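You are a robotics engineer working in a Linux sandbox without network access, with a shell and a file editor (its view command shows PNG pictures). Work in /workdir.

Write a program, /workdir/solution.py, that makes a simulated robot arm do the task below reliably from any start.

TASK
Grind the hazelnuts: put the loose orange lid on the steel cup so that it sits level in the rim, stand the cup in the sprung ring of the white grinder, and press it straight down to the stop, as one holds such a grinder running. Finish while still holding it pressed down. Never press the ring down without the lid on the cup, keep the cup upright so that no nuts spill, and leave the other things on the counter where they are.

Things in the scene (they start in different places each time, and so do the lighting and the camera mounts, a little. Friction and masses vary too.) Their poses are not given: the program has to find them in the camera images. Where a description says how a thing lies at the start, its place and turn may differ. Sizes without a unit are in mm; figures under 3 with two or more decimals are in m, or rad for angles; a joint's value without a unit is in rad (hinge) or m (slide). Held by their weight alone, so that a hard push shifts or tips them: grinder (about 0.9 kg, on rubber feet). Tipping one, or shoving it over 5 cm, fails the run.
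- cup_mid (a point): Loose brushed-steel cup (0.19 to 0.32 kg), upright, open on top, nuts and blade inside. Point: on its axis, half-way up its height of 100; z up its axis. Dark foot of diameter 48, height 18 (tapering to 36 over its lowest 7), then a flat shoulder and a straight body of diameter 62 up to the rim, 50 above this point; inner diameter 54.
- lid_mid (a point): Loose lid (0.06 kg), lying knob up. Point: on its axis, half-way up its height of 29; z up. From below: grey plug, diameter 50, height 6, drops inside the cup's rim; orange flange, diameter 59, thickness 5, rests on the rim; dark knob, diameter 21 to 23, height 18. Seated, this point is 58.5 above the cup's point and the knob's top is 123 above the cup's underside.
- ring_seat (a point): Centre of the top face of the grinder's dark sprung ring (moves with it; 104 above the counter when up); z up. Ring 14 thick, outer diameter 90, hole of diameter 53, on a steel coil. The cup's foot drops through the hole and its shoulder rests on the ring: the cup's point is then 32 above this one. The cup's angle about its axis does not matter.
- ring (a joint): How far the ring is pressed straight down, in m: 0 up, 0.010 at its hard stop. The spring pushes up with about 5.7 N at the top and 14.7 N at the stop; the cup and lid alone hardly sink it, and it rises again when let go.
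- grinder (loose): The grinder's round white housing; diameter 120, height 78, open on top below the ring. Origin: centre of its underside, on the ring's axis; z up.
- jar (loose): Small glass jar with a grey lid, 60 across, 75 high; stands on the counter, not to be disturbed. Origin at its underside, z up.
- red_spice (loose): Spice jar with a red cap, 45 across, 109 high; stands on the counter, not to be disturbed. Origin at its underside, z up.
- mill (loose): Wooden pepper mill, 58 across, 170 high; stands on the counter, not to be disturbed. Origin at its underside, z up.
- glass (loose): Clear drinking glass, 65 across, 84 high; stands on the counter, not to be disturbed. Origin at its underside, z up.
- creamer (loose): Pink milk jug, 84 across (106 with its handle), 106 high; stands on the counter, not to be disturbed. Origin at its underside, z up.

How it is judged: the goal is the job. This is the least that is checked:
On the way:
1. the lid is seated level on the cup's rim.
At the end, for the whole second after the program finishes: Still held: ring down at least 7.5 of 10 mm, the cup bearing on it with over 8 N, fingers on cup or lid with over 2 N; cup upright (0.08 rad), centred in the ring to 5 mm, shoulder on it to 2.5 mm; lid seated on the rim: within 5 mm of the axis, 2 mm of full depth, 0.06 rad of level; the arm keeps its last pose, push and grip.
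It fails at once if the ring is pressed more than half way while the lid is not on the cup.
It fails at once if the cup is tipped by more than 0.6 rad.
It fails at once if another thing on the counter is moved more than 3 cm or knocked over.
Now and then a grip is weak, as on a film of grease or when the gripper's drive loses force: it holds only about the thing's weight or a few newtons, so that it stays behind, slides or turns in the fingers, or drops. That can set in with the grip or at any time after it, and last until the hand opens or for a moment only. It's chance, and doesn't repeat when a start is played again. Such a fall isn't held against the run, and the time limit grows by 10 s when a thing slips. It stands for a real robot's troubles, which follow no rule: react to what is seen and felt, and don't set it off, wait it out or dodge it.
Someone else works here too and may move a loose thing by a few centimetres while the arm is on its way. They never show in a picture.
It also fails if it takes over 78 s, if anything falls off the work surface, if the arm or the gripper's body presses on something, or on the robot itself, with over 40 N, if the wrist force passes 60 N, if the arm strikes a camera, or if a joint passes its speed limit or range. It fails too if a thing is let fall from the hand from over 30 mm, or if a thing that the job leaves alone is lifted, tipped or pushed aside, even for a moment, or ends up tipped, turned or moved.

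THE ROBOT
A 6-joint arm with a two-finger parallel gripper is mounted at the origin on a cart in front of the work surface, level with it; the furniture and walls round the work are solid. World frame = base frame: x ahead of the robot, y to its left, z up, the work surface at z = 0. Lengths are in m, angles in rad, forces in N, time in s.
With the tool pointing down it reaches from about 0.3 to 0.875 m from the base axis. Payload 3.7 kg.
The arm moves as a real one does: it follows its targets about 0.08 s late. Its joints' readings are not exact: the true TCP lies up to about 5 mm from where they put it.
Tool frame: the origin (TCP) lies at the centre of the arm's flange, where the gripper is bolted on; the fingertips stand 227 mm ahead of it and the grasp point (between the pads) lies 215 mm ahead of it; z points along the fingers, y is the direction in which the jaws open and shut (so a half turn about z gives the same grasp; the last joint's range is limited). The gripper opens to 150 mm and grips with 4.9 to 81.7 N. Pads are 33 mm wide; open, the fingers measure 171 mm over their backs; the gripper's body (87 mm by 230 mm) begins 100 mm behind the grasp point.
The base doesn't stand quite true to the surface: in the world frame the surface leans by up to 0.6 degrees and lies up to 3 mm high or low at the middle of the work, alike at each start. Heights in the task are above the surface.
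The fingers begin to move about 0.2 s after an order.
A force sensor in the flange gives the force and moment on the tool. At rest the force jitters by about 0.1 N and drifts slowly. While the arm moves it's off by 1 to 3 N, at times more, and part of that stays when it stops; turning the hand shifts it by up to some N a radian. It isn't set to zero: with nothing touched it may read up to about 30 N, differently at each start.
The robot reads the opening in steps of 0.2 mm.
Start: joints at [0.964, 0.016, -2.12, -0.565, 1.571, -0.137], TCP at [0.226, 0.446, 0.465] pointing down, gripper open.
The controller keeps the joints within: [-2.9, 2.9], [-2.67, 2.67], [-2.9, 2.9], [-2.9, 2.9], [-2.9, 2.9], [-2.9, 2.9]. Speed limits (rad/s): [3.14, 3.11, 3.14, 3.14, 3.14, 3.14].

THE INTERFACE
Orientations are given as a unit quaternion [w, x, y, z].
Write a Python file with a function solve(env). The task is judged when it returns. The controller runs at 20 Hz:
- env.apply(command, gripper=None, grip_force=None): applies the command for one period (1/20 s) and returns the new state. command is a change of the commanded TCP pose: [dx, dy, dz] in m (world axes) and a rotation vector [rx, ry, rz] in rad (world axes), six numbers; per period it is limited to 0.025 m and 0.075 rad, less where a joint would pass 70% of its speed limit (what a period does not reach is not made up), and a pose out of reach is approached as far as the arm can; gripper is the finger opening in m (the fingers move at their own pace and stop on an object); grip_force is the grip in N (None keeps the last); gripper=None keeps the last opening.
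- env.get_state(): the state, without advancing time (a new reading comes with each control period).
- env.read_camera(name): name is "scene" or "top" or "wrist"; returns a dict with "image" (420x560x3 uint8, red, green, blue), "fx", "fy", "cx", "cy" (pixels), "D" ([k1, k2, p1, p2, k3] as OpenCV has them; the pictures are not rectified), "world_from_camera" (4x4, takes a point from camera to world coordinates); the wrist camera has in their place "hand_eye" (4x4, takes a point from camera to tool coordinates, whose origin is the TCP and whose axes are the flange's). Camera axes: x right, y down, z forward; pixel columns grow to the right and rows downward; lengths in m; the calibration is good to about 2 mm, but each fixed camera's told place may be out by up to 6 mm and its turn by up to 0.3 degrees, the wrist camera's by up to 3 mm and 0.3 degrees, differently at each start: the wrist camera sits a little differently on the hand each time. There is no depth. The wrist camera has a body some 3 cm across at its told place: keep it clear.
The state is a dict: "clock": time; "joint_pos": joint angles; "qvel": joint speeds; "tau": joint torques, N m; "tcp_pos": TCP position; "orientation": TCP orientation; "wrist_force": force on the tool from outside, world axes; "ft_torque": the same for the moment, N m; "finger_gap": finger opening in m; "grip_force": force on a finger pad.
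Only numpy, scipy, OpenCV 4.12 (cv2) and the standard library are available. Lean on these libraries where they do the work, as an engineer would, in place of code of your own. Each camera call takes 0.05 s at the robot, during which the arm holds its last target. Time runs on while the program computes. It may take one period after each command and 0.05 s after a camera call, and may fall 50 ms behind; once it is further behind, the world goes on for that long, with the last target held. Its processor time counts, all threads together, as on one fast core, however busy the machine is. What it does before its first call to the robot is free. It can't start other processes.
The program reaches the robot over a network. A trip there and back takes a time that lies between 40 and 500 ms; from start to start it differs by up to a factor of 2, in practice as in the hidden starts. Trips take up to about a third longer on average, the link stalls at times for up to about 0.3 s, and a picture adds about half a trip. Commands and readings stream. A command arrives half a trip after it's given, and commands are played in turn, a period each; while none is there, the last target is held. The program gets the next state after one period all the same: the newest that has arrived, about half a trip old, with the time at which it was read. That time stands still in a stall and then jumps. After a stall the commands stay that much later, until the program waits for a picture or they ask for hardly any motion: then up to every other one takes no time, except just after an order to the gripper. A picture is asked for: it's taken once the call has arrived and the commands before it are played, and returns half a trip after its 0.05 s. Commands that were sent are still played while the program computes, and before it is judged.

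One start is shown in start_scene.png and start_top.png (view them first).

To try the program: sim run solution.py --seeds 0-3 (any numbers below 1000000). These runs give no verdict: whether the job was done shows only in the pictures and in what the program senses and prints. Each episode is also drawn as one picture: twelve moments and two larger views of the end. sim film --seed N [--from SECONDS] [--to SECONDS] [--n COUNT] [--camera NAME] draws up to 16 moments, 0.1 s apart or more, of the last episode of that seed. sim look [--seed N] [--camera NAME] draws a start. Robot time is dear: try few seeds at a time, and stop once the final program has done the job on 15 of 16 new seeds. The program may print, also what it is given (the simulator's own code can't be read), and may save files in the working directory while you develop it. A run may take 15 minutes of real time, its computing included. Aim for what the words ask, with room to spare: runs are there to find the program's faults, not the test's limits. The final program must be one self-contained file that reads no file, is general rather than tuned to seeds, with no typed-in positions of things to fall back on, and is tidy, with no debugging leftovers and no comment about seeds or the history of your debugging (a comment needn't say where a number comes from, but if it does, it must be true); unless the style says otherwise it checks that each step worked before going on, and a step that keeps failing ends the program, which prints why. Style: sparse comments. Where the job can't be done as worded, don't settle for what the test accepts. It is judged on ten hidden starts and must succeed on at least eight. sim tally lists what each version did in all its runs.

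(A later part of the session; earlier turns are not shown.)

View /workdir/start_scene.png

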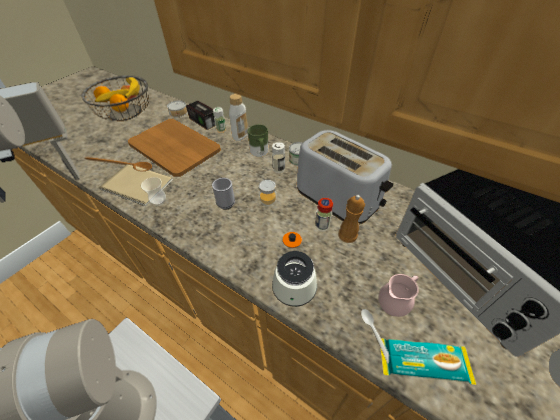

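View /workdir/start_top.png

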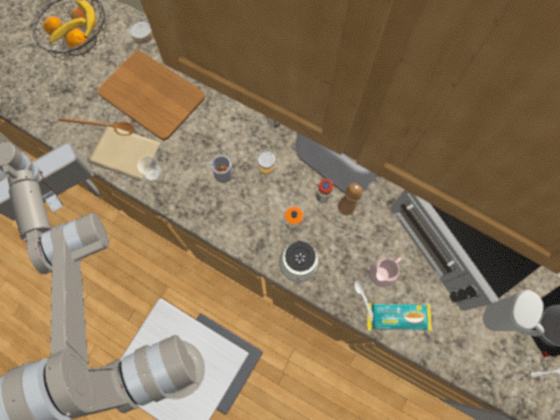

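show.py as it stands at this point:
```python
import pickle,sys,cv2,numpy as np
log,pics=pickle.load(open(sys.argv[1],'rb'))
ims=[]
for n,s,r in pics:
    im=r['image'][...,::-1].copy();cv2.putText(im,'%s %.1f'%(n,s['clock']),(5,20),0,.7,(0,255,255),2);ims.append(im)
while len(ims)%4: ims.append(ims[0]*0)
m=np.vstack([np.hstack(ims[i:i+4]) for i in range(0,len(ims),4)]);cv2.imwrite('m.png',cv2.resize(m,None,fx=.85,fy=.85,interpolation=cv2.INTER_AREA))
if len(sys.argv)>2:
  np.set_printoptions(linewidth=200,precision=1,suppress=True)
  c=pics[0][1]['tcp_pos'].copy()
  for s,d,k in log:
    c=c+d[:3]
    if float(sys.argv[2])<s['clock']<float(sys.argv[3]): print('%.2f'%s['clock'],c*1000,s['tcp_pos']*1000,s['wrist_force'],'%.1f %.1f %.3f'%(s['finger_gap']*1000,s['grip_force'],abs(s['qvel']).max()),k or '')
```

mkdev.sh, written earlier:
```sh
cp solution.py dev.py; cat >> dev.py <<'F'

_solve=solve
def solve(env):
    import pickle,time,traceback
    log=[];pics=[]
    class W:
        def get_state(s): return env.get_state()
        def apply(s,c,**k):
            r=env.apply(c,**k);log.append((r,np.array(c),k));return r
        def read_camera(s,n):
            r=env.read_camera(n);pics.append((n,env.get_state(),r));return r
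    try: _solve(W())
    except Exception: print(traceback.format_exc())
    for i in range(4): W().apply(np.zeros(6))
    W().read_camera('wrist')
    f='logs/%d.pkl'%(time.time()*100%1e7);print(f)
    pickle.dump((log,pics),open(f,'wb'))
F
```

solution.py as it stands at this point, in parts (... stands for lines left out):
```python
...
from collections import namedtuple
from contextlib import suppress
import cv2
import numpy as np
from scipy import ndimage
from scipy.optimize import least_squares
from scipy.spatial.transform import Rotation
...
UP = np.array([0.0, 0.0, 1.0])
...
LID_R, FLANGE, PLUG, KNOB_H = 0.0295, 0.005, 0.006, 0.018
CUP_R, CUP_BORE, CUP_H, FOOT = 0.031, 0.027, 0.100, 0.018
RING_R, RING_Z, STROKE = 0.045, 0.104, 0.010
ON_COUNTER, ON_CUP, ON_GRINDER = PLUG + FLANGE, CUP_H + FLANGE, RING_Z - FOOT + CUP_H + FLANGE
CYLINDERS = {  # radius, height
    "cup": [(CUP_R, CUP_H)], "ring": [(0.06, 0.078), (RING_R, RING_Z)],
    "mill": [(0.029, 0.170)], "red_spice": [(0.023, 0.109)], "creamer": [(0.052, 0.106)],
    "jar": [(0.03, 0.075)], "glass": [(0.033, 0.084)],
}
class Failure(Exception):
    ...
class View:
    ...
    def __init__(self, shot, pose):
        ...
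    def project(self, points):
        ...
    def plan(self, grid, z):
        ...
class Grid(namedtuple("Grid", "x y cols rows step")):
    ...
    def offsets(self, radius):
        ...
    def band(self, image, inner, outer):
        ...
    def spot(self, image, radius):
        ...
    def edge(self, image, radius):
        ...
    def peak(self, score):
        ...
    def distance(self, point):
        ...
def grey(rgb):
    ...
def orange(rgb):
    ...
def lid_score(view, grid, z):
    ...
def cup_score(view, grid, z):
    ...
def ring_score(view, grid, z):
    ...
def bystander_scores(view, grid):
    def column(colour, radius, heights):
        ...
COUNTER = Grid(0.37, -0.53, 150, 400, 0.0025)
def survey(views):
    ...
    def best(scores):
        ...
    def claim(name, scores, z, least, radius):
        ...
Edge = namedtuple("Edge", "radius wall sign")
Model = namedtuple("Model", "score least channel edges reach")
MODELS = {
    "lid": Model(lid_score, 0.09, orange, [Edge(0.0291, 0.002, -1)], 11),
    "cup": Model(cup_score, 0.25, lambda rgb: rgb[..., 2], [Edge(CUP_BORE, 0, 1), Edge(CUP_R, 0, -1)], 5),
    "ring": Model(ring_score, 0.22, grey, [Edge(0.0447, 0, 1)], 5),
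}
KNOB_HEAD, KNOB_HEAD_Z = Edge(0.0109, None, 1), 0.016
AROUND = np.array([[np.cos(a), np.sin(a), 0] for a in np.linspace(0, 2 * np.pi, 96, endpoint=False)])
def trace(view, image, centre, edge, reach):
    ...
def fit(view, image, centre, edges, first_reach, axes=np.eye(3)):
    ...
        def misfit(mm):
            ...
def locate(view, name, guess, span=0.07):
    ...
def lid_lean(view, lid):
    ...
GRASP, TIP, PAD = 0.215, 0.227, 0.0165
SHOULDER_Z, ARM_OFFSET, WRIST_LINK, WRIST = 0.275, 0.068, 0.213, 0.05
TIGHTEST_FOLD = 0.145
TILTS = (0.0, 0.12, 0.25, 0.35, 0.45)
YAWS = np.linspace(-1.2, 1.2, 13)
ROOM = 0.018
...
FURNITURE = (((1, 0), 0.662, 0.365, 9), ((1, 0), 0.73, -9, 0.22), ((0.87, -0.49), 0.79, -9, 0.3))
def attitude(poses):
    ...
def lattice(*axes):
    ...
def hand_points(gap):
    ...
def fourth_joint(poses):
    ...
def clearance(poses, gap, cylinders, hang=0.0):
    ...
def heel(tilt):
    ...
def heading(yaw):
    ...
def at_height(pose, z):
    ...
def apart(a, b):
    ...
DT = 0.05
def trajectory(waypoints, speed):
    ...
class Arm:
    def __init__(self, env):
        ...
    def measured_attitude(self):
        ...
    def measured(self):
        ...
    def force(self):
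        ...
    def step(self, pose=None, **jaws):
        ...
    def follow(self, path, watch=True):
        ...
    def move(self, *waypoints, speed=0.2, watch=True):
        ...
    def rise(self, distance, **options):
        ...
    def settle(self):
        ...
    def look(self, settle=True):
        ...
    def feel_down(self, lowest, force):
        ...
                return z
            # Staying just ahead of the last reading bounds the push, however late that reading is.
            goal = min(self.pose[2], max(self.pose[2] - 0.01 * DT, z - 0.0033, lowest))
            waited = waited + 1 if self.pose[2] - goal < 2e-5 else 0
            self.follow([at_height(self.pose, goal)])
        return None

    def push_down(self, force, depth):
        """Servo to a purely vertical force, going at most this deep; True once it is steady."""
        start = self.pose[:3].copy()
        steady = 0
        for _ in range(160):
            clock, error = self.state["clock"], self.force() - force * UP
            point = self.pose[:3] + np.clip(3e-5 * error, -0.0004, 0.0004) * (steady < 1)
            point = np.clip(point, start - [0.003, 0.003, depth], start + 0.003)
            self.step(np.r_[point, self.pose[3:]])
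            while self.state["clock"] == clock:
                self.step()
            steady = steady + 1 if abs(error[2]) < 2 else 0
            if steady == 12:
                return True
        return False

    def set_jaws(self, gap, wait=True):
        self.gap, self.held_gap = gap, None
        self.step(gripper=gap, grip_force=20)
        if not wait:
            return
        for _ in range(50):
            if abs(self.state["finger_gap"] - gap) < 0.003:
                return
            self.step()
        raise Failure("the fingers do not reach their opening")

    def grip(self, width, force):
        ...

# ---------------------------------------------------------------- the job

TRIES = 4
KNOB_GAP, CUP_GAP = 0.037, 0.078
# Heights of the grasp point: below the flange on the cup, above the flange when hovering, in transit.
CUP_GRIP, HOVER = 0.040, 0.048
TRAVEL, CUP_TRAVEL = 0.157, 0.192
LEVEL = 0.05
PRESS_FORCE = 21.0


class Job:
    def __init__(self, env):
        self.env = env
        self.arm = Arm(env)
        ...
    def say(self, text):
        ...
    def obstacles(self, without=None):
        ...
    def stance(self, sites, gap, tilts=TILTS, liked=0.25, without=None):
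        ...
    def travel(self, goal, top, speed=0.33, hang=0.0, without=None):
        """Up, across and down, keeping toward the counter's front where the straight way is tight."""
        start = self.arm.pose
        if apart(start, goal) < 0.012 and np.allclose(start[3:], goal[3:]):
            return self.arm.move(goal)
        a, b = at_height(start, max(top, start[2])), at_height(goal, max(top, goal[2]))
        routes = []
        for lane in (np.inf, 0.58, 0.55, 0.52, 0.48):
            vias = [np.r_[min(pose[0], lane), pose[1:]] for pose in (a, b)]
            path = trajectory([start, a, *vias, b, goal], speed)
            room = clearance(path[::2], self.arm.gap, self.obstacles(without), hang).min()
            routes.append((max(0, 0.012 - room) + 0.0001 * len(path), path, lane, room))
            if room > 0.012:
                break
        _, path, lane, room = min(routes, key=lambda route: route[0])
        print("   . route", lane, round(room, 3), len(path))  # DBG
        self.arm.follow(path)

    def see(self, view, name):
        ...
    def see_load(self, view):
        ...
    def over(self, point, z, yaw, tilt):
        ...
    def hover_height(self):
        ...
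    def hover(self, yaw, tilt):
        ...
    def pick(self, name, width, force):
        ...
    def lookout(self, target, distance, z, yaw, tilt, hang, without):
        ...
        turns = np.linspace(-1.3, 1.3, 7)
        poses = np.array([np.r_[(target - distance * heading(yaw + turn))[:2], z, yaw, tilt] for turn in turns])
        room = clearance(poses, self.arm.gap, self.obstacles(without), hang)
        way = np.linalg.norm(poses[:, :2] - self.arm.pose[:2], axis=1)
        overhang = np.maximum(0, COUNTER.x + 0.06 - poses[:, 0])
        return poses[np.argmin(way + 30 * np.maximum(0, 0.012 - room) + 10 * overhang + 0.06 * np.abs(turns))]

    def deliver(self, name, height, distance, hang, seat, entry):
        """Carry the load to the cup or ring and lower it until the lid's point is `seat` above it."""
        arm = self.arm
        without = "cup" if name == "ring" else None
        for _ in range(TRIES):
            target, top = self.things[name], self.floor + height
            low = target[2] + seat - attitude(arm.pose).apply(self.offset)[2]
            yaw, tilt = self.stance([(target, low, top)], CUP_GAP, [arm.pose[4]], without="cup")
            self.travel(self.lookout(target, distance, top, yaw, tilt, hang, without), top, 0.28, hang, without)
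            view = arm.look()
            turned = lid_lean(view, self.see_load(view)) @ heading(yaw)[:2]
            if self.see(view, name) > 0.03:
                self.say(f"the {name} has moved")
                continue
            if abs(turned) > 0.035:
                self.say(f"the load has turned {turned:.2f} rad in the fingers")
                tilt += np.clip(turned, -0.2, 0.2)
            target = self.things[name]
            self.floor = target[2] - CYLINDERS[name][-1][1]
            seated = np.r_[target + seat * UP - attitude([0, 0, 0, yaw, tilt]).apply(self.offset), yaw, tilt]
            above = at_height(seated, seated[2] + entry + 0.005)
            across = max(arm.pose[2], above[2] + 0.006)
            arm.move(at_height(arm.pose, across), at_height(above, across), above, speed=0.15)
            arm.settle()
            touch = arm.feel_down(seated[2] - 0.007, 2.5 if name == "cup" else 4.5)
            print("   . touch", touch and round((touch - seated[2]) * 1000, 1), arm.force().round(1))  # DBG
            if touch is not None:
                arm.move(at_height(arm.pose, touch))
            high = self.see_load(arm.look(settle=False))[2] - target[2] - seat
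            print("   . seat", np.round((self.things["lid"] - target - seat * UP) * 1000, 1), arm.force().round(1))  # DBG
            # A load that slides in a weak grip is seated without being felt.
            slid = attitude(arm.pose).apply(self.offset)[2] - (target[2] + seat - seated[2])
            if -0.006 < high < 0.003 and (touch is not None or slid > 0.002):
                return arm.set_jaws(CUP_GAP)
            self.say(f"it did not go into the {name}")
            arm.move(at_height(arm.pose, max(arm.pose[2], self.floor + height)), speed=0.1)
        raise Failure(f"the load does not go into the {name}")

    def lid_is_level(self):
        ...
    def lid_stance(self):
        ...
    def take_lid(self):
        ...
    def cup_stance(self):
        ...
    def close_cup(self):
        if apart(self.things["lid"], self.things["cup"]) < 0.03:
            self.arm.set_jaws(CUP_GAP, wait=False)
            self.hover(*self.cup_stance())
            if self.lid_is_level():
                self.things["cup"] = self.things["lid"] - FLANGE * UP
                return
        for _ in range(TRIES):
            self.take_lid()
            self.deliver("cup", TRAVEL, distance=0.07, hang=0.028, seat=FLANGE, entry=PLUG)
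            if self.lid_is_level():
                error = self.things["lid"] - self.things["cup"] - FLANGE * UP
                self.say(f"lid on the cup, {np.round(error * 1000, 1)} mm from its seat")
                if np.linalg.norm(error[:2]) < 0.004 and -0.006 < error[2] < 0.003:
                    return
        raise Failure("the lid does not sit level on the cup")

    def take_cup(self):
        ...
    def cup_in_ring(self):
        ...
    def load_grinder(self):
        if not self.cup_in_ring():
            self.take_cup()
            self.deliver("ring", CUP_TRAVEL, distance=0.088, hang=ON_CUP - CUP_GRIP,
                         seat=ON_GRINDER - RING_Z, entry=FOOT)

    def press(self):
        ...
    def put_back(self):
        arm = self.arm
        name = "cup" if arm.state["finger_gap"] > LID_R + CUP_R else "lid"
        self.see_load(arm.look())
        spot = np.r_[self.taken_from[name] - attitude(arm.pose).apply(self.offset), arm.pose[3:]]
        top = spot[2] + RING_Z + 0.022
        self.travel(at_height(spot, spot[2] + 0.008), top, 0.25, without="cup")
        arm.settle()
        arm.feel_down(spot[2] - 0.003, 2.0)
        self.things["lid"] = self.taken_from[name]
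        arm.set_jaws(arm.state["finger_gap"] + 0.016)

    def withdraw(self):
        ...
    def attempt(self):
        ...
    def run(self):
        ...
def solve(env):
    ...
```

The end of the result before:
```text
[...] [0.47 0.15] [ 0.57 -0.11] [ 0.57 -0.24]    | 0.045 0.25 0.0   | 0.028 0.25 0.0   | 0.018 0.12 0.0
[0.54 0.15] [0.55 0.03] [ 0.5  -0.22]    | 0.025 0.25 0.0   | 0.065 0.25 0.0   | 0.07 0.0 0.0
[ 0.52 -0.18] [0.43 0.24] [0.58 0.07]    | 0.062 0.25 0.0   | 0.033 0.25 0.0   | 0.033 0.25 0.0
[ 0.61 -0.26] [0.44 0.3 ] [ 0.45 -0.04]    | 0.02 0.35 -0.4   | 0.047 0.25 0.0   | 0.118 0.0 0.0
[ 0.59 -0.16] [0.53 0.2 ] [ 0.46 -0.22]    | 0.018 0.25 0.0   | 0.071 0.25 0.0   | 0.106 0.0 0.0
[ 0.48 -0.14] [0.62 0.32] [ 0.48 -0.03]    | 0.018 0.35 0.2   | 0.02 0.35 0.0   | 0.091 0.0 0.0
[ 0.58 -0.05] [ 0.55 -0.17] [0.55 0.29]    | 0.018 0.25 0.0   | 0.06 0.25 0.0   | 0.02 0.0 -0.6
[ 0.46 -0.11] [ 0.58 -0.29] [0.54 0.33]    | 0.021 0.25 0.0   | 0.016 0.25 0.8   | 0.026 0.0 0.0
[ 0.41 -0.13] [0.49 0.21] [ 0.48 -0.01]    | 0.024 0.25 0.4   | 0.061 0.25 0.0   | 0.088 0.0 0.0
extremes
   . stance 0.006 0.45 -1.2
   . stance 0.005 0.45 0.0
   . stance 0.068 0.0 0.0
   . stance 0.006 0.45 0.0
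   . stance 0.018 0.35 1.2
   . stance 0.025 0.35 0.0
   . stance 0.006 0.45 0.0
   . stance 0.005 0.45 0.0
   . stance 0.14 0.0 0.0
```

```bash
cd /workdir; sh mkdev.sh; sim run dev.py --seeds 16,24,26,29,30,31 2>&1 | grep -v -e '\. lid' -e '\. lean' -e printed
```

```text
seed 16: ran (35.92 s, 0.17 s of it while the program computed)
  peaks (forces smoothed over 0.04 s; joint_speed as a share of its limit): {'wrist_N': 22.97, 'joint_speed': 0.38}; upsets: ['lid was moved 20 mm at 2.6 s']
    {'lid': [0.548, -0.035, 0.011], 'ring': [0.518, -0.163, 0.104], 'cup': [0.415, 0.292, 0.1], 'mill': [0.672, -0.2, 0.0], 'red_spice': [0.638, -0.128, 0.0], 'creamer': [0.56, -0.43, 0.0], 'jar': [0.675, 0.147, 0.0], 'glass': [0.512, 0.397, 0.0]}
       . stance 0.021 0.25 -0.4
       . route inf 0.055 54
       . stance 0.021 0.25 -0.6
       . route inf 0.041 20
       . touch -0.1
      9.4 s  lid in hand
       . stance 0.063 0.25 0.0
       . route inf 0.029 41
       . cup 0.75 0.94 [410.6 295.6  98.6]
       . touch -1.9 [-1.  -0.2  3.6]
       . seat [ 0.3  0.2 -1.9] [0.2 0.4 3.3]
     16.6 s  the lid leans 0.014 rad
     16.6 s  lid on the cup, [ 0.4  0.3 -2. ] mm from its seat
       . stance 0.064 0.25 0.0
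     19.1 s  cup in hand
       . stance 0.079 0.25 0.0
       . route inf 0.023 47
       . ring 0.57 0.94 [ 517.5 -155.9  104.1]
       . touch 0.8 [-1.2  0.6  5.6]
       . seat [-0.2 -0.4  0.5] [-0.3  0.7  5.2]
       . stance 0.051 0.0 0.0
       . route inf 0.033 26
     28.9 s  the lid leans 0.009 rad
     28.9 s  cup in the ring, its lid 1.0 mm off the axis
     34.1 s  pressing with [-3.5  1.5 22.1] N, lid moved by [ 1.7 -1.  -9.9] mm
     34.1 s  done: holding the cup pressed down
    logs/2246117.pkl
seed 24: ran (34.09 s, 0.19 s of it while the program computed)
  peaks (forces smoothed over 0.04 s; joint_speed as a share of its limit): {'wrist_N': 21.84, 'joint_speed': 0.5}; upsets: ['lid was moved 35 mm at 2.8 s']
    {'lid': [0.608, -0.258, 0.011], 'ring': [0.45, -0.043, 0.104], 'cup': [0.44, 0.3, 0.1], 'mill': [0.68, -0.188, 0.0], 'red_spice': [0.675, -0.095, 0.0], 'creamer': [0.57, -0.418, 0.0], 'jar': [0.662, 0.132, 0.0], 'glass': [0.528, 0.415, 0.0]}
       . stance 0.02 0.35 -0.4
       . route inf 0.023 59
       . stance 0.019 0.25 -0.2
       . route inf 0.023 25
       . touch 1.0
      8.9 s  lid in hand
       . stance 0.061 0.25 0.0
       . route inf 0.025 57
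       . cup 0.74 0.96 [442.4 299.8  97.8]
       . touch -2.0 [-0.2 -0.   3.4]
       . seat [ 0.3  0.5 -2.2] [0.7 0.6 3.5]
     16.4 s  the lid leans 0.010 rad
     16.4 s  lid on the cup, [-0.  -1.  -2.4] mm from its seat
       . stance 0.046 0.25 0.0
     18.7 s  cup in hand
       . stance 0.047 0.25 0.0
       . route inf 0.023 37
       . ring 0.52 0.81 [455.1 -42.  101.9]
       . touch 0.7 [-0.1 -0.4  5.3]
       . seat [-0.2 -0.   0.5] [ 0.5 -1.   5.8]
       . stance 0.113 0.0 0.0
       . route inf 0.032 26
     27.7 s  the lid leans 0.002 rad
     27.7 s  cup in the ring, its lid 1.0 mm off the axis
     32.4 s  pressing with [-3.8  0.9 21.7] N, lid moved by [  1.1  -0.6 -10.6] mm
     32.4 s  done: holding the cup pressed down
    logs/2245670.pkl
seed 26: ran (36.83 s, 0.22 s of it while the program computed)
  peaks (forces smoothed over 0.04 s; joint_speed as a share of its limit): {'wrist_N': 24.33, 'joint_speed': 0.49}
    {'lid': [0.458, -0.11, 0.011], 'ring': [0.542, 0.328, 0.104], 'cup': [0.58, -0.285, 0.1], 'mill': [0.668, -0.148, 0.0], 'red_spice': [0.617, -0.045, 0.0], 'creamer': [0.545, -0.385, 0.0], 'jar': [0.625, 0.078, 0.0], 'glass': [0.422, 0.328, 0.0]}
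       . stance 0.021 0.25 0.0
       . route inf 0.043 47
       . stance 0.021 0.25 0.0
       . touch 0.3
      8.3 s  lid in hand
       . stance 0.019 0.25 0.6
       . route inf 0.029 32
       . cup 0.78 0.96 [ 581.4 -287.7  102.6]
       . touch -1.3 [-1.5  0.1  3.5]
       . seat [ 0.7 -0.8 -1.5] [ 0.2 -0.1  5.3]
     14.5 s  the lid leans 0.002 rad
     14.5 s  lid on the cup, [ 0.5 -0.7 -1.5] mm from its seat
       . stance 0.015 0.25 0.8
       . route inf 0.015 13
     18.4 s  cup in hand
       . stance 0.073 0.25 0.0
       . route inf 0.015 59
       . ring 0.57 0.98 [542.3 326.6 100.1]
       . touch 0.3 [-0.7 -0.7  5.5]
       . seat [-0.1  0.3 -0.3] [1.1 0.7 6.4]
       . stance 0.026 0.0 0.0
       . route inf 0.026 26
     28.4 s  the lid leans 0.010 rad
     28.4 s  cup in the ring, its lid 1.3 mm off the axis
     35.1 s  pressing with [-0.5 -0.5 19.7] N, lid moved by [  0.4   0.1 -10.2] mm
     35.1 s  done: holding the cup pressed down
    logs/2246393.pkl
seed 29: ran (32.97 s, 0.28 s of it while the program computed)
  peaks (forces smoothed over 0.04 s; joint_speed as a share of its limit): {'wrist_N': 22.51, 'joint_speed': 0.56}
    {'lid': [0.412, -0.132, 0.011], 'ring': [0.48, -0.01, 0.104], 'cup': [0.49, 0.21, 0.1], 'mill': [0.66, -0.215, 0.0], 'red_spice': [0.68, -0.118, 0.0], 'creamer': [0.59, -0.395, 0.0], 'jar': [0.695, 0.117, 0.0], 'glass': [0.552, 0.372, 0.0]}
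       . stance 0.024 0.25 0.4
       . route inf 0.03 48
       . stance 0.027 0.25 0.6
       . route inf 0.028 20
       . touch 0.3
      8.4 s  lid in hand
       . stance 0.088 0.25 0.0
       . route inf 0.025 40
       . cup 0.84 0.98 [485.3 213.1  99.3]
       . touch -1.9 [-1.2 -1.   4.6]
       . seat [ 0.2  0.1 -2.1] [ 0.3 -0.3  2. ]
     15.6 s  the lid leans 0.010 rad
     15.6 s  lid on the cup, [-0.   0.2 -2.3] mm from its seat
       . stance 0.064 0.25 0.0
     17.9 s  cup in hand
       . stance 0.073 0.25 0.0
       . route inf 0.023 29
       . ring 0.51 0.73 [476.5  -5.8 102.7]
       . touch 0.5 [-0.9  0.2  6. ]
       . seat [-0.2 -0.4  0.3] [1.  0.2 6.4]
       . stance 0.092 0.0 0.0
       . route inf 0.032 26
     26.4 s  the lid leans 0.003 rad
     26.4 s  cup in the ring, its lid 0.6 mm off the axis
     31.2 s  pressing with [-4.7  0.5 22.2] N, lid moved by [  0.9  -0.4 -10.5] mm
     31.2 s  done: holding the cup pressed down
    logs/2246191.pkl
seed 30: ran (32.85 s, 0.3 s of it while the program computed)
  peaks (forces smoothed over 0.04 s; joint_speed as a share of its limit): {'wrist_N': 22.9, 'joint_speed': 0.38}
    {'lid': [0.565, 0.29, 0.011], 'ring': [0.475, -0.23, 0.104], 'cup': [0.598, 0.065, 0.1], 'mill': [0.685, -0.238, 0.0], 'red_spice': [0.69, -0.098, 0.0], 'creamer': [0.572, -0.42, 0.0], 'jar': [0.68, 0.103, 0.0], 'glass': [0.48, 0.41, 0.0]}
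       . stance 0.018 0.25 0.0
       . route inf 0.05 45
       . stance 0.018 0.25 0.0
       . touch 3.2
      8.2 s  lid in hand
       . stance 0.018 0.25 0.0
       . route inf 0.029 33
       . cup 0.73 0.94 [595.   69.4  97.4]
       . touch -1.4 [-0.9  0.4  3.1]
       . seat [ 0.3 -0.2 -1.5] [-0.8  0.3  4.6]
     14.7 s  the lid leans 0.010 rad
     14.7 s  lid on the cup, [-0.1 -0.2 -1.7] mm from its seat
       . stance 0.02 0.25 0.0
     17.2 s  cup in hand
       . stance 0.109 0.25 0.0
       . route inf 0.021 37
       . ring 0.44 0.69 [ 474.3 -226.   101.1]
       . touch 1.4 [-1.2 -0.2  5.2]
       . seat [-0.5 -0.5  1.3] [ 0.1 -1.4  6. ]
       . stance 0.094 0.0 0.0
       . route inf 0.032 26
     26.3 s  the lid leans 0.021 rad
     26.3 s  cup in the ring, its lid 1.2 mm off the axis
     31.1 s  pressing with [-3.   3.  22.7] N, lid moved by [  0.7  -1.  -10.1] mm
     31.1 s  done: holding the cup pressed down
    logs/2249991.pkl
seed 31: ran (36.79 s, 0.19 s of it while the program computed)
  peaks (forces smoothed over 0.04 s; joint_speed as a share of its limit): {'wrist_N': 25.46, 'joint_speed': 0.48}; upsets: ['lid was moved 18 mm at 2.6 s']
    {'lid': [0.575, -0.095, 0.011], 'ring': [0.452, -0.118, 0.104], 'cup': [0.46, 0.15, 0.1], 'mill': [0.662, -0.205, 0.0], 'red_spice': [0.682, -0.115, 0.0], 'creamer': [0.582, -0.418, 0.0], 'jar': [0.67, 0.137, 0.0], 'glass': [0.535, 0.385, 0.0]}
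       . stance 0.019 0.12 -0.6
       . route inf 0.019 53
       . stance 0.02 0.12 -0.4
       . route inf 0.018 20
       . touch 0.3
      8.8 s  lid in hand
       . stance 0.106 0.12 0.0
       . route inf 0.023 34
       . cup 0.73 0.96 [455.8 145.1  99.2]
       . touch -1.3 [-1.1 -0.1  5.8]
       . seat [ 0.2  0.5 -1.1] [-1.4  0.3  6.7]
     15.4 s  the lid leans 0.013 rad
     15.4 s  lid on the cup, [-0.7 -0.4 -1.6] mm from its seat
       . stance 0.058 0.25 0.0
       . route inf 0.077 15
     19.4 s  cup in hand
       . stance 0.064 0.25 0.0
       . route inf 0.023 32
       . ring 0.48 0.76 [ 447.8 -120.6  104.1]
       . touch 0.1 [-0.9  0.2  5.2]
       . seat [-0.2 -0.4  0.2] [ 0.6 -0.6  2.9]
       . stance 0.12 0.0 0.0
       . route inf 0.031 26
     28.3 s  the lid leans 0.003 rad
     28.3 s  cup in the ring, its lid 0.8 mm off the axis
     35.0 s  pressing with [-1.2  0.9 22. ] N, lid moved by [  0.6  -0.5 -10.7] mm
     35.0 s  done: holding the cup pressed down
    logs/2250613.pkl
seed 16 drawn, picture: /workdir/pics/film_34_16.png
seed 24 drawn, picture: /workdir/pics/film_34_24.png
seed 26 drawn, picture: /workdir/pics/film_34_26.png
seed 29 drawn, picture: /workdir/pics/film_34_29.png
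seed 30 drawn, picture: /workdir/pics/film_34_30.png
seed 31 drawn, picture: /workdir/pics/film_34_31.png
6 run
```

```bash
cd /workdir; python3 - <<'E'
s=open('solution.py').read()
a=s.index('    def push_down');b=s.index('    def set_jaws')
s=s[:a]+'''    def push_down(self, force, depth):
        """Servo to a purely vertical force, going at most this deep; True if it stands at the end."""
        start = self.pose[:3].copy()
        errors = []
        for _ in range(140):
            clock, error = self.state["clock"], self.force() - force * UP
            errors.append(np.abs(error).max())
            if len(errors) > 8 and max(errors[-8:]) < 1.5:
                break
            point = self.pose[:3] + np.clip(error * [6e-5, 6e-5, 2.2e-5], -0.0004, 0.0004)
            point = np.clip(point, start - [0.005, 0.005, depth], start + 0.005)
            self.step(np.r_[point, self.pose[3:]])
            for _ in range(20):
                if self.state["clock"] > clock:
                    break
                self.step()
        for _ in range(10):
            self.step()
        return abs(self.force()[2] - force) < 4

'''+s[b:]
open('solution.py','w').write(s)
E
cat > inj.py <<'E'
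import sys,subprocess
# name, which grip (1 lid, 2 cup), steps after the grip order, steps open
name,which,after,n=sys.argv[1],*map(int,sys.argv[2:5])
subprocess.run(['sh','mkdev.sh']);s=open('dev.py').read()
s=s.replace("            r=env.apply(c,**k);",f"""            if k.get('gripper')==0.0 and k.get('grip_force')=={(25,45)[which-1]} and not hasattr(W,'n'): W.n=0
            if hasattr(W,'n'):
                W.n+=1
                if W.n=={after}: k=dict(gripper=log[-1][0]['finger_gap']+0.004);print('INJECT',log[-1][0]['clock'])
                if W.n=={after+n}: k=dict(gripper=0.0)
            r=env.apply(c,**k);""")
open(name,'w').write(s)
E
python3 - <<'E'
import pickle,glob,numpy as np
for f in sorted(glob.glob('/workdir/logs/22[345]*.pkl')):
    log,_=pickle.load(open(f,'rb'));F=None;o=[]
    for i,(s,c,k) in enumerate(log):
        if k:
            if F: o.append((F,round(min(x[0]['grip_force'] for x in log[i0+14:i]),1),i-i0))
            F=k['grip_force'] if k['grip_force'] in(25,45) else None;i0=i
    print(f,o)
E
python3 inj.py ia.py 1 58 5; python3 inj.py ib.py 2 62 8; F="-e \.\slid -e \.\slean -e printed -e stance -e route"; sim run ia.py --seeds 17,28 | grep -v $F; sim run ib.py --seeds 16,28 | grep -v $F
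```

```text
/workdir/logs/2230660.pkl [(25, 25.0, 118), (45, 45.0, 164)]
/workdir/logs/2230806.pkl [(25, 25.0, 139), (45, 45.0, 149)]
/workdir/logs/2231323.pkl [(25, 25.0, 144), (45, 45.0, 156)]
/workdir/logs/2231506.pkl [(25, 10.7, 132), (45, 45.0, 143)]
/workdir/logs/2245670.pkl [(25, 25.0, 150), (45, 45.0, 157)]
/workdir/logs/2246117.pkl [(25, 25.0, 141), (45, 44.9, 168)]
/workdir/logs/2246191.pkl [(25, 25.0, 142), (45, 45.0, 146)]
/workdir/logs/2246393.pkl [(25, 25.0, 124), (45, 45.0, 176)]
/workdir/logs/2249991.pkl [(25, 25.0, 127), (45, 45.0, 157)]
/workdir/logs/2250613.pkl [(25, 25.0, 131), (45, 45.0, 152)]
seed 17: ran (48.99 s, 0.75 s of it while the program computed)
  peaks (forces smoothed over 0.04 s; joint_speed as a share of its limit): {'wrist_N': 22.54, 'joint_speed': 0.6}
    {'lid': [0.482, 0.25, 0.011], 'ring': [0.562, -0.013, 0.104], 'cup': [0.438, -0.158, 0.1], 'mill': [0.69, -0.228, 0.0], 'red_spice': [0.685, -0.115, 0.0], 'creamer': [0.558, -0.455, 0.0], 'jar': [0.708, 0.162, 0.0], 'glass': [0.54, 0.402, 0.0]}
       . touch -1.1
      8.9 s  lid in hand
    INJECT 10.3917
     11.0 s  the load slipped out of the fingers
    {'lid': [0.438, -0.057, 0.011], 'ring': [0.562, -0.013, 0.104], 'cup': [0.438, -0.158, 0.1], 'mill': [0.69, -0.23, 0.0], 'red_spice': [0.685, -0.115, 0.0], 'creamer': [0.558, -0.455, 0.0], 'jar': [0.708, 0.162, 0.0], 'glass': [0.54, 0.402, 0.0]}
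       . touch -1.2
     22.9 s  lid in hand
       . cup 0.78 0.95 [ 437.9 -157.   102.5]
       . touch -0.5 [-0.4  1.   5.1]
       . seat [ 0.1  0.1 -0.7] [1.  0.6 1.9]
     28.8 s  the lid leans 0.008 rad
     28.8 s  lid on the cup, [ 0.1  0.  -1.1] mm from its seat
     31.2 s  cup in hand
       . ring 0.64 0.89 [565.2 -11.3 105.2]
       . touch -0.2 [-1.1  0.1  5.7]
       . seat [ 0.1  0.2 -0.4] [ 1.9 -0.   6.2]
     39.5 s  the lid leans 0.009 rad
     39.5 s  cup in the ring, its lid 0.7 mm off the axis
     47.1 s  pressing with [-1.2  0.8 21.9] N, lid moved by [  0.7  -0.3 -10. ] mm
     47.1 s  done: holding the cup pressed down
    logs/2260255.pkl
seed 28: ran (47.72 s, 0.37 s of it while the program computed)
  peaks (forces smoothed over 0.04 s; joint_speed as a share of its limit): {'wrist_N': 22.25, 'joint_speed': 0.32}
    {'lid': [0.58, -0.05, 0.011], 'ring': [0.555, 0.292, 0.104], 'cup': [0.548, -0.173, 0.1], 'mill': [0.67, -0.22, 0.0], 'red_spice': [0.682, -0.083, 0.0], 'creamer': [0.578, -0.402, 0.0], 'jar': [0.628, 0.16, 0.0], 'glass': [0.432, 0.285, 0.0]}
       . touch 1.9
      8.2 s  lid in hand
       . cup 0.78 0.96 [ 550. -174.  101.]
    INJECT 9.9583
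     10.6 s  the load slipped out of the fingers
    {'lid': [0.558, -0.065, 0.011], 'ring': [0.555, 0.292, 0.104], 'cup': [0.548, -0.173, 0.1], 'mill': [0.67, -0.22, 0.0], 'red_spice': [0.682, -0.083, 0.0], 'creamer': [0.575, -0.405, 0.0], 'jar': [0.628, 0.16, 0.0], 'glass': [0.432, 0.285, 0.0]}
       . touch 1.9
     22.2 s  lid in hand
       . cup 0.78 0.96 [ 550.2 -174.   101.3]
       . touch -2.2 [-0.4  0.4  3.1]
       . seat [ 0.4  0.1 -2.4] [ 0.1 -0.1  1.4]
     28.3 s  the lid leans 0.012 rad
     28.3 s  lid on the cup, [ 0.2  0.2 -2.7] mm from its seat
     30.6 s  cup in hand
       . ring 0.55 1.0 [559.5 292.5  98.9]
       . touch 0.6 [-0.8  0.1  5.9]
       . seat [-0.1  0.2  0.1] [0.9 1.6 7. ]
     39.9 s  the lid leans 0.016 rad
     39.9 s  cup in the ring, its lid 0.6 mm off the axis
     46.0 s  pressing with [ 1.1  0.5 20.2] N, lid moved by [ 0.2  0.1 -9.8] mm
     46.0 s  done: holding the cup pressed down
    logs/2259362.pkl
seed 17 drawn, picture: /workdir/pics/film_36_17.png
seed 28 drawn, picture: /workdir/pics/film_36_28.png
2 run
seed 16: ran (30.94 s, 0.39 s of it while the program computed)
  peaks (forces smoothed over 0.04 s; joint_speed as a share of its limit): {'wrist_N': 15.18, 'joint_speed': 0.38}; upsets: ['lid was moved 20 mm at 2.6 s']
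    {'lid': [0.548, -0.035, 0.011], 'ring': [0.518, -0.163, 0.104], 'cup': [0.415, 0.292, 0.1], 'mill': [0.672, -0.2, 0.0], 'red_spice': [0.638, -0.128, 0.0], 'creamer': [0.56, -0.43, 0.0], 'jar': [0.675, 0.147, 0.0], 'glass': [0.512, 0.397, 0.0]}
       . touch -0.1
      9.4 s  lid in hand
       . cup 0.75 0.94 [410.6 295.6  98.6]
       . touch -1.9 [-1.  -0.2  3.6]
       . seat [ 0.3  0.2 -1.9] [0.2 0.4 3.3]
     16.6 s  the lid leans 0.014 rad
     16.6 s  lid on the cup, [ 0.4  0.3 -2. ] mm from its seat
     19.1 s  cup in hand
    INJECT 20.7083
     22.0 s  the load is not in the hand
     25.2 s  the cup is not to be seen standing on the counter
     26.5 s  the cup is not to be seen standing on the counter
     27.8 s  the cup is not to be seen standing on the counter
     29.1 s  giving up: too many failed attempts
    logs/2263819.pkl
seed 28: ran (27.28 s, 0.38 s of it while the program computed)
  peaks (forces smoothed over 0.04 s; joint_speed as a share of its limit): {'wrist_N': 11.41, 'joint_speed': 0.3}
    {'lid': [0.58, -0.05, 0.011], 'ring': [0.555, 0.292, 0.104], 'cup': [0.548, -0.173, 0.1], 'mill': [0.67, -0.22, 0.0], 'red_spice': [0.682, -0.083, 0.0], 'creamer': [0.578, -0.402, 0.0], 'jar': [0.628, 0.16, 0.0], 'glass': [0.432, 0.285, 0.0]}
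       . touch 1.9
      8.1 s  lid in hand
       . cup 0.78 0.96 [ 550.1 -174.   101.1]
       . touch -2.0 [-1.7  0.3  4.5]
       . seat [-0.  -0.2 -2.1] [-0.6 -0.6  3.1]
     14.1 s  the lid leans 0.013 rad
     14.1 s  lid on the cup, [-0.2 -0.1 -2.5] mm from its seat
     16.4 s  cup in hand
    INJECT 18.0833
     19.2 s  the load is not in the hand
     22.2 s  the cup is not to be seen standing on the counter
     23.3 s  the cup is not to be seen standing on the counter
     24.4 s  the cup is not to be seen standing on the counter
     25.5 s  giving up: too many failed attempts
    logs/2264050.pkl
seed 16 drawn, picture: /workdir/pics/film_38_16.png
seed 28 drawn, picture: /workdir/pics/film_38_28.png
2 run
```

```bash
cd /workdir; python3 show.py logs/2263819.pkl 20.4 22; sim film --seed 16 --from 20.7 --to 22.3 --n 12 --camera top;  sim film --seed 28 --from 18.1 --to 19.7 --n 12 --camera top
```

View /workdir/pics/film_38_16.png

View /workdir/pics/film_38_28.png

```text
20.41 [379.9 119.9 398.2] [371.8 186.2 398.5] [ 0.8  0.9 -0.9] 60.9 45.0 0.695 
20.46 [381.6 106.  398.2] [373.6 172.3 398.4] [ 1.4  1.5 -1.6] 60.9 45.0 0.705 
20.52 [383.4  92.1 398.2] [375.7 156.  398.4] [ 0.8  0.5 -0.7] 60.9 45.0 0.716 
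20.56 [385.1  78.2 398.2] [377.2 144.4 398.5] [ 1.2 -0.1 -0.4] 60.9 45.0 0.720 
20.62 [386.8  64.3 398.2] [379.2 128.2 398.5] [ 0.1  1.2 -0.4] 60.9 45.0 0.735 
20.66 [388.6  50.4 398.2] [380.7 116.6 398.5] [ 1.   0.8 -1.4] 60.9 45.0 0.737 
20.71 [390.3  36.5 398.2] [382.4 102.7 398.5] [ 0.8  0.3 -0.9] 60.9 45.0 0.740 
20.77 [392.1  22.6 398.2] [384.5  86.5 398.5] [ 0.1  1.6 -1.7] 60.9 45.0 0.742 {'gripper': 0.064888}
20.81 [393.8   8.7 398.2] [386.   74.9 398.5] [ 0.8  0.4 -1.2] 60.9 45.0 0.742 
20.87 [395.5  -5.2 398.2] [388.   58.7 398.5] [ 1.5  0.8 -1.8] 60.9 45.0 0.741 
20.92 [397.3 -19.  398.2] [389.7  44.8 398.7] [ 2.1  0.2 -1.5] 60.9 45.0 0.737 
20.96 [399.  -32.9 398.2] [391.   33.2 398.7] [ 1.6  0.2 -1.8] 60.9 45.0 0.731 
21.01 [400.7 -46.3 398.2] [392.4  19.4 398.8] [ 0.3 -0.1 -1.2] 60.9 45.0 0.723 
21.07 [402.3 -58.9 398.2] [394.3   3.2 399. ] [ 0.4  1.3 -1.6] 60.9 45.0 0.713 
21.10 [403.7 -70.1 398.2] [395.4  -6.  399.3] [1.1 1.4 2. ] 62.5 0.0 0.705 
21.17 [404.8 -79.3 398.2] [397.9 -24.5 400. ] [0.2 1.3 3.1] 64.3 0.0 0.682 {'gripper': 0.0}
21.22 [405.7 -86.2 398.2] [399.7 -38.1 400.2] [0.1 1.3 2.7] 64.6 0.0 0.650 
21.27 [406.3 -90.9 398.2] [401.3 -51.2 400.2] [1.1 0.4 2.5] 64.8 0.0 0.596 
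21.32 [406.6 -93.7 398.2] [402.8 -63.2 400.3] [ 0.5 -0.6  2.1] 64.8 0.0 0.523 
21.37 [406.8 -95.  398.2] [404.1 -73.6 400.3] [ 0.4 -1.   1.5] 65.0 0.0 0.427 
21.41 [406.8 -95.5 398.2] [405.  -80.7 400.3] [ 0.2 -0.8  1.7] 65.0 0.0 0.342 
21.46 [406.9 -95.6 398.2] [405.8 -87.2 400.3] [ 0.6 -0.6  2. ] 65.0 0.0 0.234 
21.51 [406.9 -95.6 398.2] [406.4 -91.4 400.1] [ 0.4 -0.7  1.9] 61.9 0.0 0.141 
21.56 [406.9 -95.6 398.2] [406.7 -93.8 399.8] [ 0.7 -0.2  2.2] 55.2 0.0 0.077 
21.61 [406.9 -95.6 398.2] [406.8 -94.7 399.5] [0.7 1.  2.2] 47.1 0.0 0.036 
21.67 [406.9 -95.6 398.2] [406.9 -94.9 399.2] [0.6 1.  2.4] 37.0 0.0 0.013 
21.72 [406.9 -95.6 398.2] [406.9 -94.9 399.2] [0.7 1.  2.4] 28.3 0.0 0.004 
21.77 [406.9 -95.6 398.2] [406.9 -94.9 399.1] [0.8 1.  2.5] 19.5 0.0 0.004 
picture: /workdir/pics/part_2_16.png
picture: /workdir/pics/part_3_28.png
```

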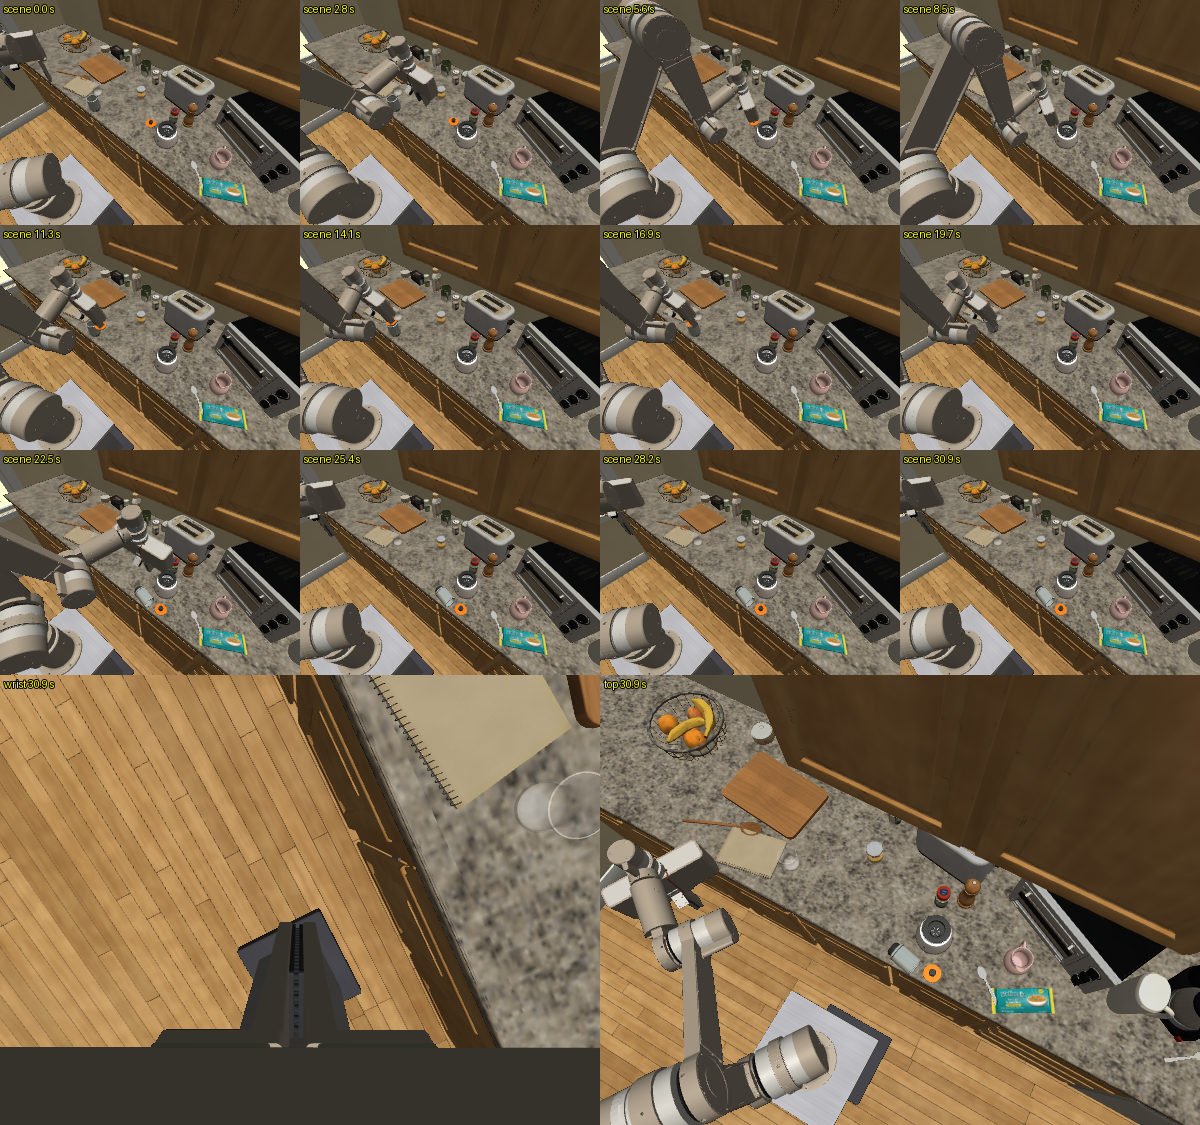

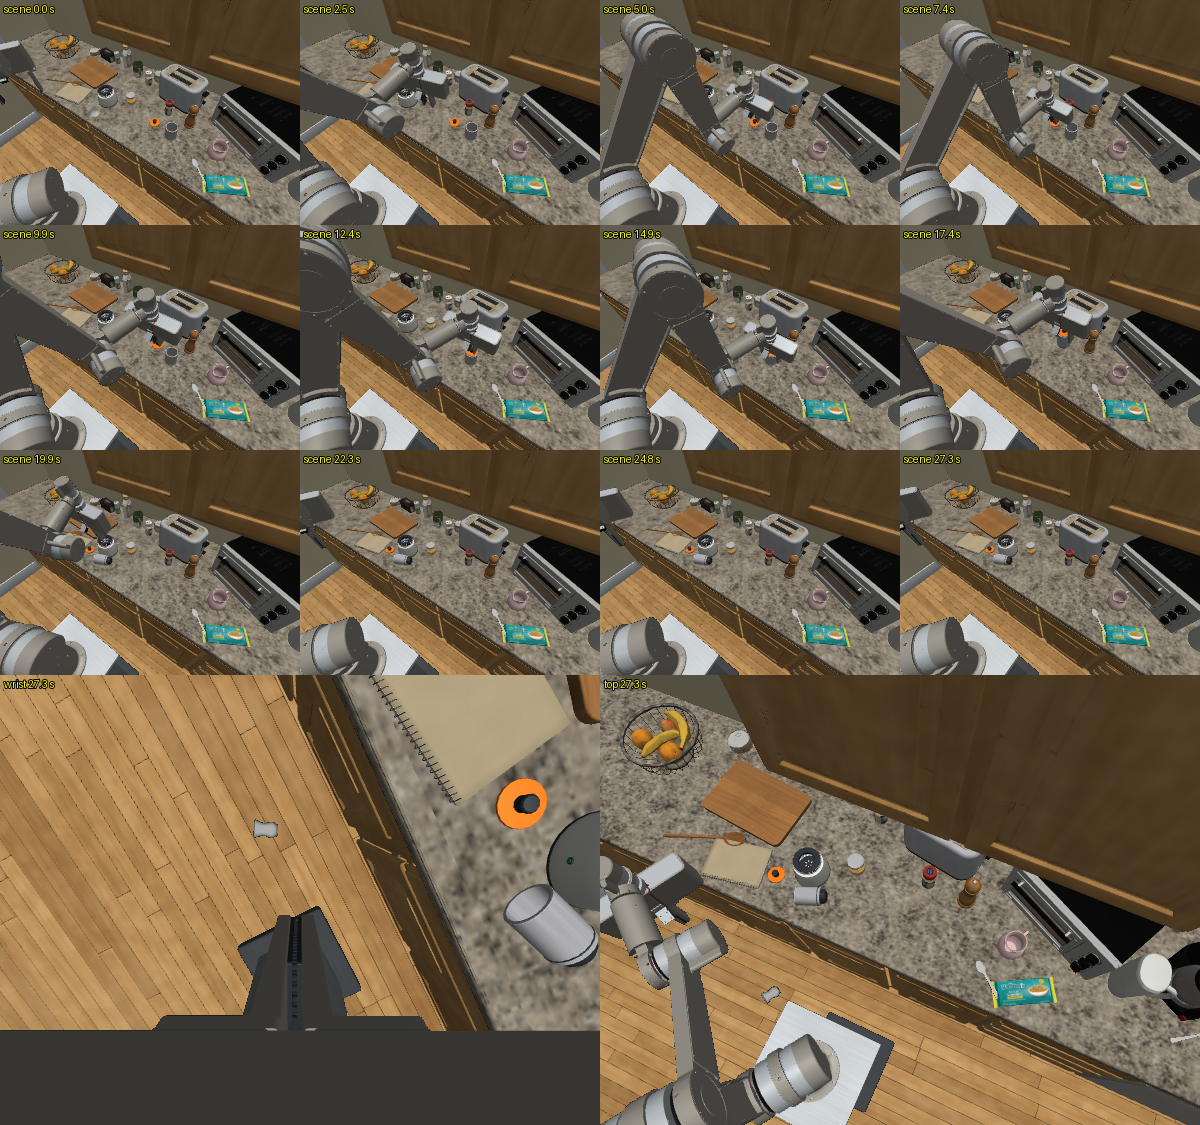

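```bash
cd /workdir; python3 - <<'E'
s=open('solution.py').read()
def rep(a,b):
    global s
    assert s.count(a)==1,(a,s.count(a))
    s=s.replace(a,b)
rep("def deliver(self, name, height, distance, hang, seat, entry):","def deliver(self, name, height, speed, distance, hang, seat, entry):")
rep("top, 0.28, hang, without)","top, speed, hang, without)")
rep("at_height(above, across), above, speed=0.15)","at_height(above, across), above, speed=speed)")
rep('self.deliver("cup", TRAVEL, distance','self.deliver("cup", TRAVEL, LID_SPEED, distance')
rep('self.deliver("ring", CUP_TRAVEL, distance','self.deliver("ring", CUP_TRAVEL, CUP_SPEED, distance')
rep("top, 0.25, without","top, CUP_SPEED, without")
rep("LEVEL = 0.05\n","LID_SPEED, CUP_SPEED = 0.18, 0.10  # a load that falls at speed topples\nLEVEL = 0.05\n")
rep("TRAVEL, CUP_TRAVEL = 0.157, 0.192","TRAVEL, CUP_TRAVEL = 0.157, 0.188")
rep("0.0001 * len(path)","0.0004 * speed * len(path)")
open('solution.py','w').write(s)
E
python3 inj.py ib.py 2 78 8;F="-e \.\slid -e \.\slean -e printed -e stance -e route -e \.\stouch -e \.\sseat"; sim run ib.py --seeds 16,28,24,30 | grep -v $F
```

```text
seed 16: ran (58.02 s, 0.54 s of it while the program computed)
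  peaks (forces smoothed over 0.04 s; joint_speed as a share of its limit): {'wrist_N': 25.32, 'joint_speed': 0.38}; upsets: ['lid was moved 20 mm at 2.6 s']
    {'lid': [0.548, -0.035, 0.011], 'ring': [0.518, -0.163, 0.104], 'cup': [0.415, 0.292, 0.1], 'mill': [0.672, -0.2, 0.0], 'red_spice': [0.638, -0.128, 0.0], 'creamer': [0.56, -0.43, 0.0], 'jar': [0.675, 0.147, 0.0], 'glass': [0.512, 0.397, 0.0]}
      9.4 s  lid in hand
       . cup 0.75 0.95 [410.6 295.6  98.6]
     17.5 s  the lid leans 0.012 rad
     17.5 s  lid on the cup, [-0.5 -0.8 -2. ] mm from its seat
     20.0 s  cup in hand
    INJECT 22.3667
     23.2 s  the load slipped out of the fingers
    {'lid': [0.43, 0.165, 0.105], 'ring': [0.518, -0.163, 0.104], 'cup': [0.43, 0.165, 0.1], 'mill': [0.672, -0.2, 0.0], 'red_spice': [0.638, -0.128, 0.0], 'creamer': [0.56, -0.43, 0.0], 'jar': [0.675, 0.147, 0.0], 'glass': [0.515, 0.397, 0.0]}
     30.0 s  the lid leans 0.010 rad
     33.0 s  cup in hand
       . ring 0.57 0.94 [ 517.5 -155.9  104.3]
     45.8 s  the lid leans 0.008 rad
     45.8 s  cup in the ring, its lid 0.7 mm off the axis
     56.2 s  pressing with [ 2.8 -1.4 18. ] N, lid moved by [ -0.9   0.2 -10.4] mm
     56.2 s  done: holding the cup pressed down
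    logs/2277193.pkl
seed 28: ran (28.25 s, 0.53 s of it while the program computed)
  peaks (forces smoothed over 0.04 s; joint_speed as a share of its limit): {'wrist_N': 10.96, 'joint_speed': 0.24}
    {'lid': [0.58, -0.05, 0.011], 'ring': [0.555, 0.292, 0.104], 'cup': [0.548, -0.173, 0.1], 'mill': [0.67, -0.22, 0.0], 'red_spice': [0.682, -0.083, 0.0], 'creamer': [0.578, -0.402, 0.0], 'jar': [0.628, 0.16, 0.0], 'glass': [0.432, 0.285, 0.0]}
      8.3 s  lid in hand
       . cup 0.78 0.96 [ 550.1 -174.   101. ]
     14.5 s  the lid leans 0.013 rad
     14.5 s  lid on the cup, [-0.   0.2 -2.4] mm from its seat
     16.8 s  cup in hand
    INJECT 19.3
     20.1 s  the load slipped out of the fingers
     23.1 s  the lid is not to be seen standing on the counter
     24.2 s  the lid is not to be seen standing on the counter
     25.4 s  the lid is not to be seen standing on the counter
     26.5 s  giving up: too many failed attempts
    logs/2273457.pkl
seed 24: ran (31.99 s, 0.91 s of it while the program computed)
  peaks (forces smoothed over 0.04 s; joint_speed as a share of its limit): {'wrist_N': 10.73, 'joint_speed': 0.27}; upsets: ['lid was moved 35 mm at 2.8 s']
    {'lid': [0.608, -0.258, 0.011], 'ring': [0.45, -0.043, 0.104], 'cup': [0.44, 0.3, 0.1], 'mill': [0.68, -0.188, 0.0], 'red_spice': [0.675, -0.095, 0.0], 'creamer': [0.57, -0.418, 0.0], 'jar': [0.662, 0.132, 0.0], 'glass': [0.528, 0.415, 0.0]}
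      8.9 s  lid in hand
       . cup 0.73 0.96 [442.4 299.8  97.8]
     17.6 s  the lid leans 0.010 rad
     17.6 s  lid on the cup, [-0.  -0.5 -2.4] mm from its seat
     19.8 s  cup in hand
    INJECT 22.3417
     23.3 s  the load slipped out of the fingers
    {'lid': [0.675, -0.095, 0.105], 'ring': [0.45, -0.043, 0.104], 'cup': [0.675, -0.095, 0.1], 'mill': [0.68, -0.188, 0.0], 'red_spice': [0.37, -0.46, 0.0], 'creamer': [0.57, -0.418, 0.0], 'jar': [0.662, 0.132, 0.0], 'glass': [0.528, 0.412, 0.0]}
     27.2 s  there is no room for the hand
    {'lid': [0.675, -0.095, 0.105], 'ring': [0.45, -0.043, 0.104], 'cup': [0.675, -0.095, 0.1], 'mill': [0.68, -0.188, 0.0], 'red_spice': [0.37, -0.46, 0.0], 'creamer': [0.57, -0.418, 0.0], 'jar': [0.662, 0.132, 0.0], 'glass': [0.528, 0.412, 0.0]}
     28.5 s  there is no room for the hand
    {'lid': [0.675, -0.095, 0.105], 'ring': [0.45, -0.043, 0.104], 'cup': [0.675, -0.095, 0.1], 'mill': [0.68, -0.188, 0.0], 'red_spice': [0.37, -0.458, 0.0], 'creamer': [0.57, -0.418, 0.0], 'jar': [0.662, 0.132, 0.0], 'glass': [0.528, 0.412, 0.0]}
     29.7 s  there is no room for the hand
     30.3 s  giving up: too many failed attempts
    logs/2273900.pkl
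seed 30: ran (30.19 s, 0.9 s of it while the program computed)
  peaks (forces smoothed over 0.04 s; joint_speed as a share of its limit): {'wrist_N': 11.4, 'joint_speed': 0.28}
    {'lid': [0.565, 0.29, 0.011], 'ring': [0.475, -0.23, 0.104], 'cup': [0.598, 0.065, 0.1], 'mill': [0.685, -0.238, 0.0], 'red_spice': [0.69, -0.098, 0.0], 'creamer': [0.572, -0.42, 0.0], 'jar': [0.68, 0.103, 0.0], 'glass': [0.48, 0.41, 0.0]}
      8.2 s  lid in hand
       . cup 0.71 0.94 [595.2  69.4  97.5]
     15.1 s  the lid leans 0.008 rad
     15.1 s  lid on the cup, [ 0.   0.1 -1.7] mm from its seat
     17.5 s  cup in hand
    INJECT 19.9917
     20.9 s  the load slipped out of the fingers
    {'lid': [0.692, -0.093, 0.105], 'ring': [0.475, -0.23, 0.104], 'cup': [0.692, -0.093, 0.1], 'mill': [0.685, -0.238, 0.0], 'red_spice': [0.37, -0.465, 0.0], 'creamer': [0.572, -0.42, 0.0], 'jar': [0.678, 0.108, 0.0], 'glass': [0.48, 0.41, 0.0]}
     25.0 s  there is no room for the hand
    {'lid': [0.692, -0.093, 0.105], 'ring': [0.475, -0.23, 0.104], 'cup': [0.692, -0.093, 0.1], 'mill': [0.685, -0.238, 0.0], 'red_spice': [0.37, -0.465, 0.0], 'creamer': [0.572, -0.42, 0.0], 'jar': [0.678, 0.108, 0.0], 'glass': [0.48, 0.41, 0.0]}
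     26.4 s  there is no room for the hand
    {'lid': [0.692, -0.093, 0.105], 'ring': [0.475, -0.23, 0.104], 'cup': [0.692, -0.093, 0.1], 'mill': [0.685, -0.238, 0.0], 'red_spice': [0.37, -0.465, 0.0], 'creamer': [0.572, -0.42, 0.0], 'jar': [0.678, 0.108, 0.0], 'glass': [0.48, 0.41, 0.0]}
     27.8 s  there is no room for the hand
     28.4 s  giving up: too many failed attempts
    logs/2274105.pkl
seed 16 drawn, picture: /workdir/pics/film_42_16.png
seed 24 drawn, picture: /workdir/pics/film_42_24.png
seed 28 drawn, picture: /workdir/pics/film_42_28.png
seed 30 drawn, picture: /workdir/pics/film_42_30.png
4 run
```

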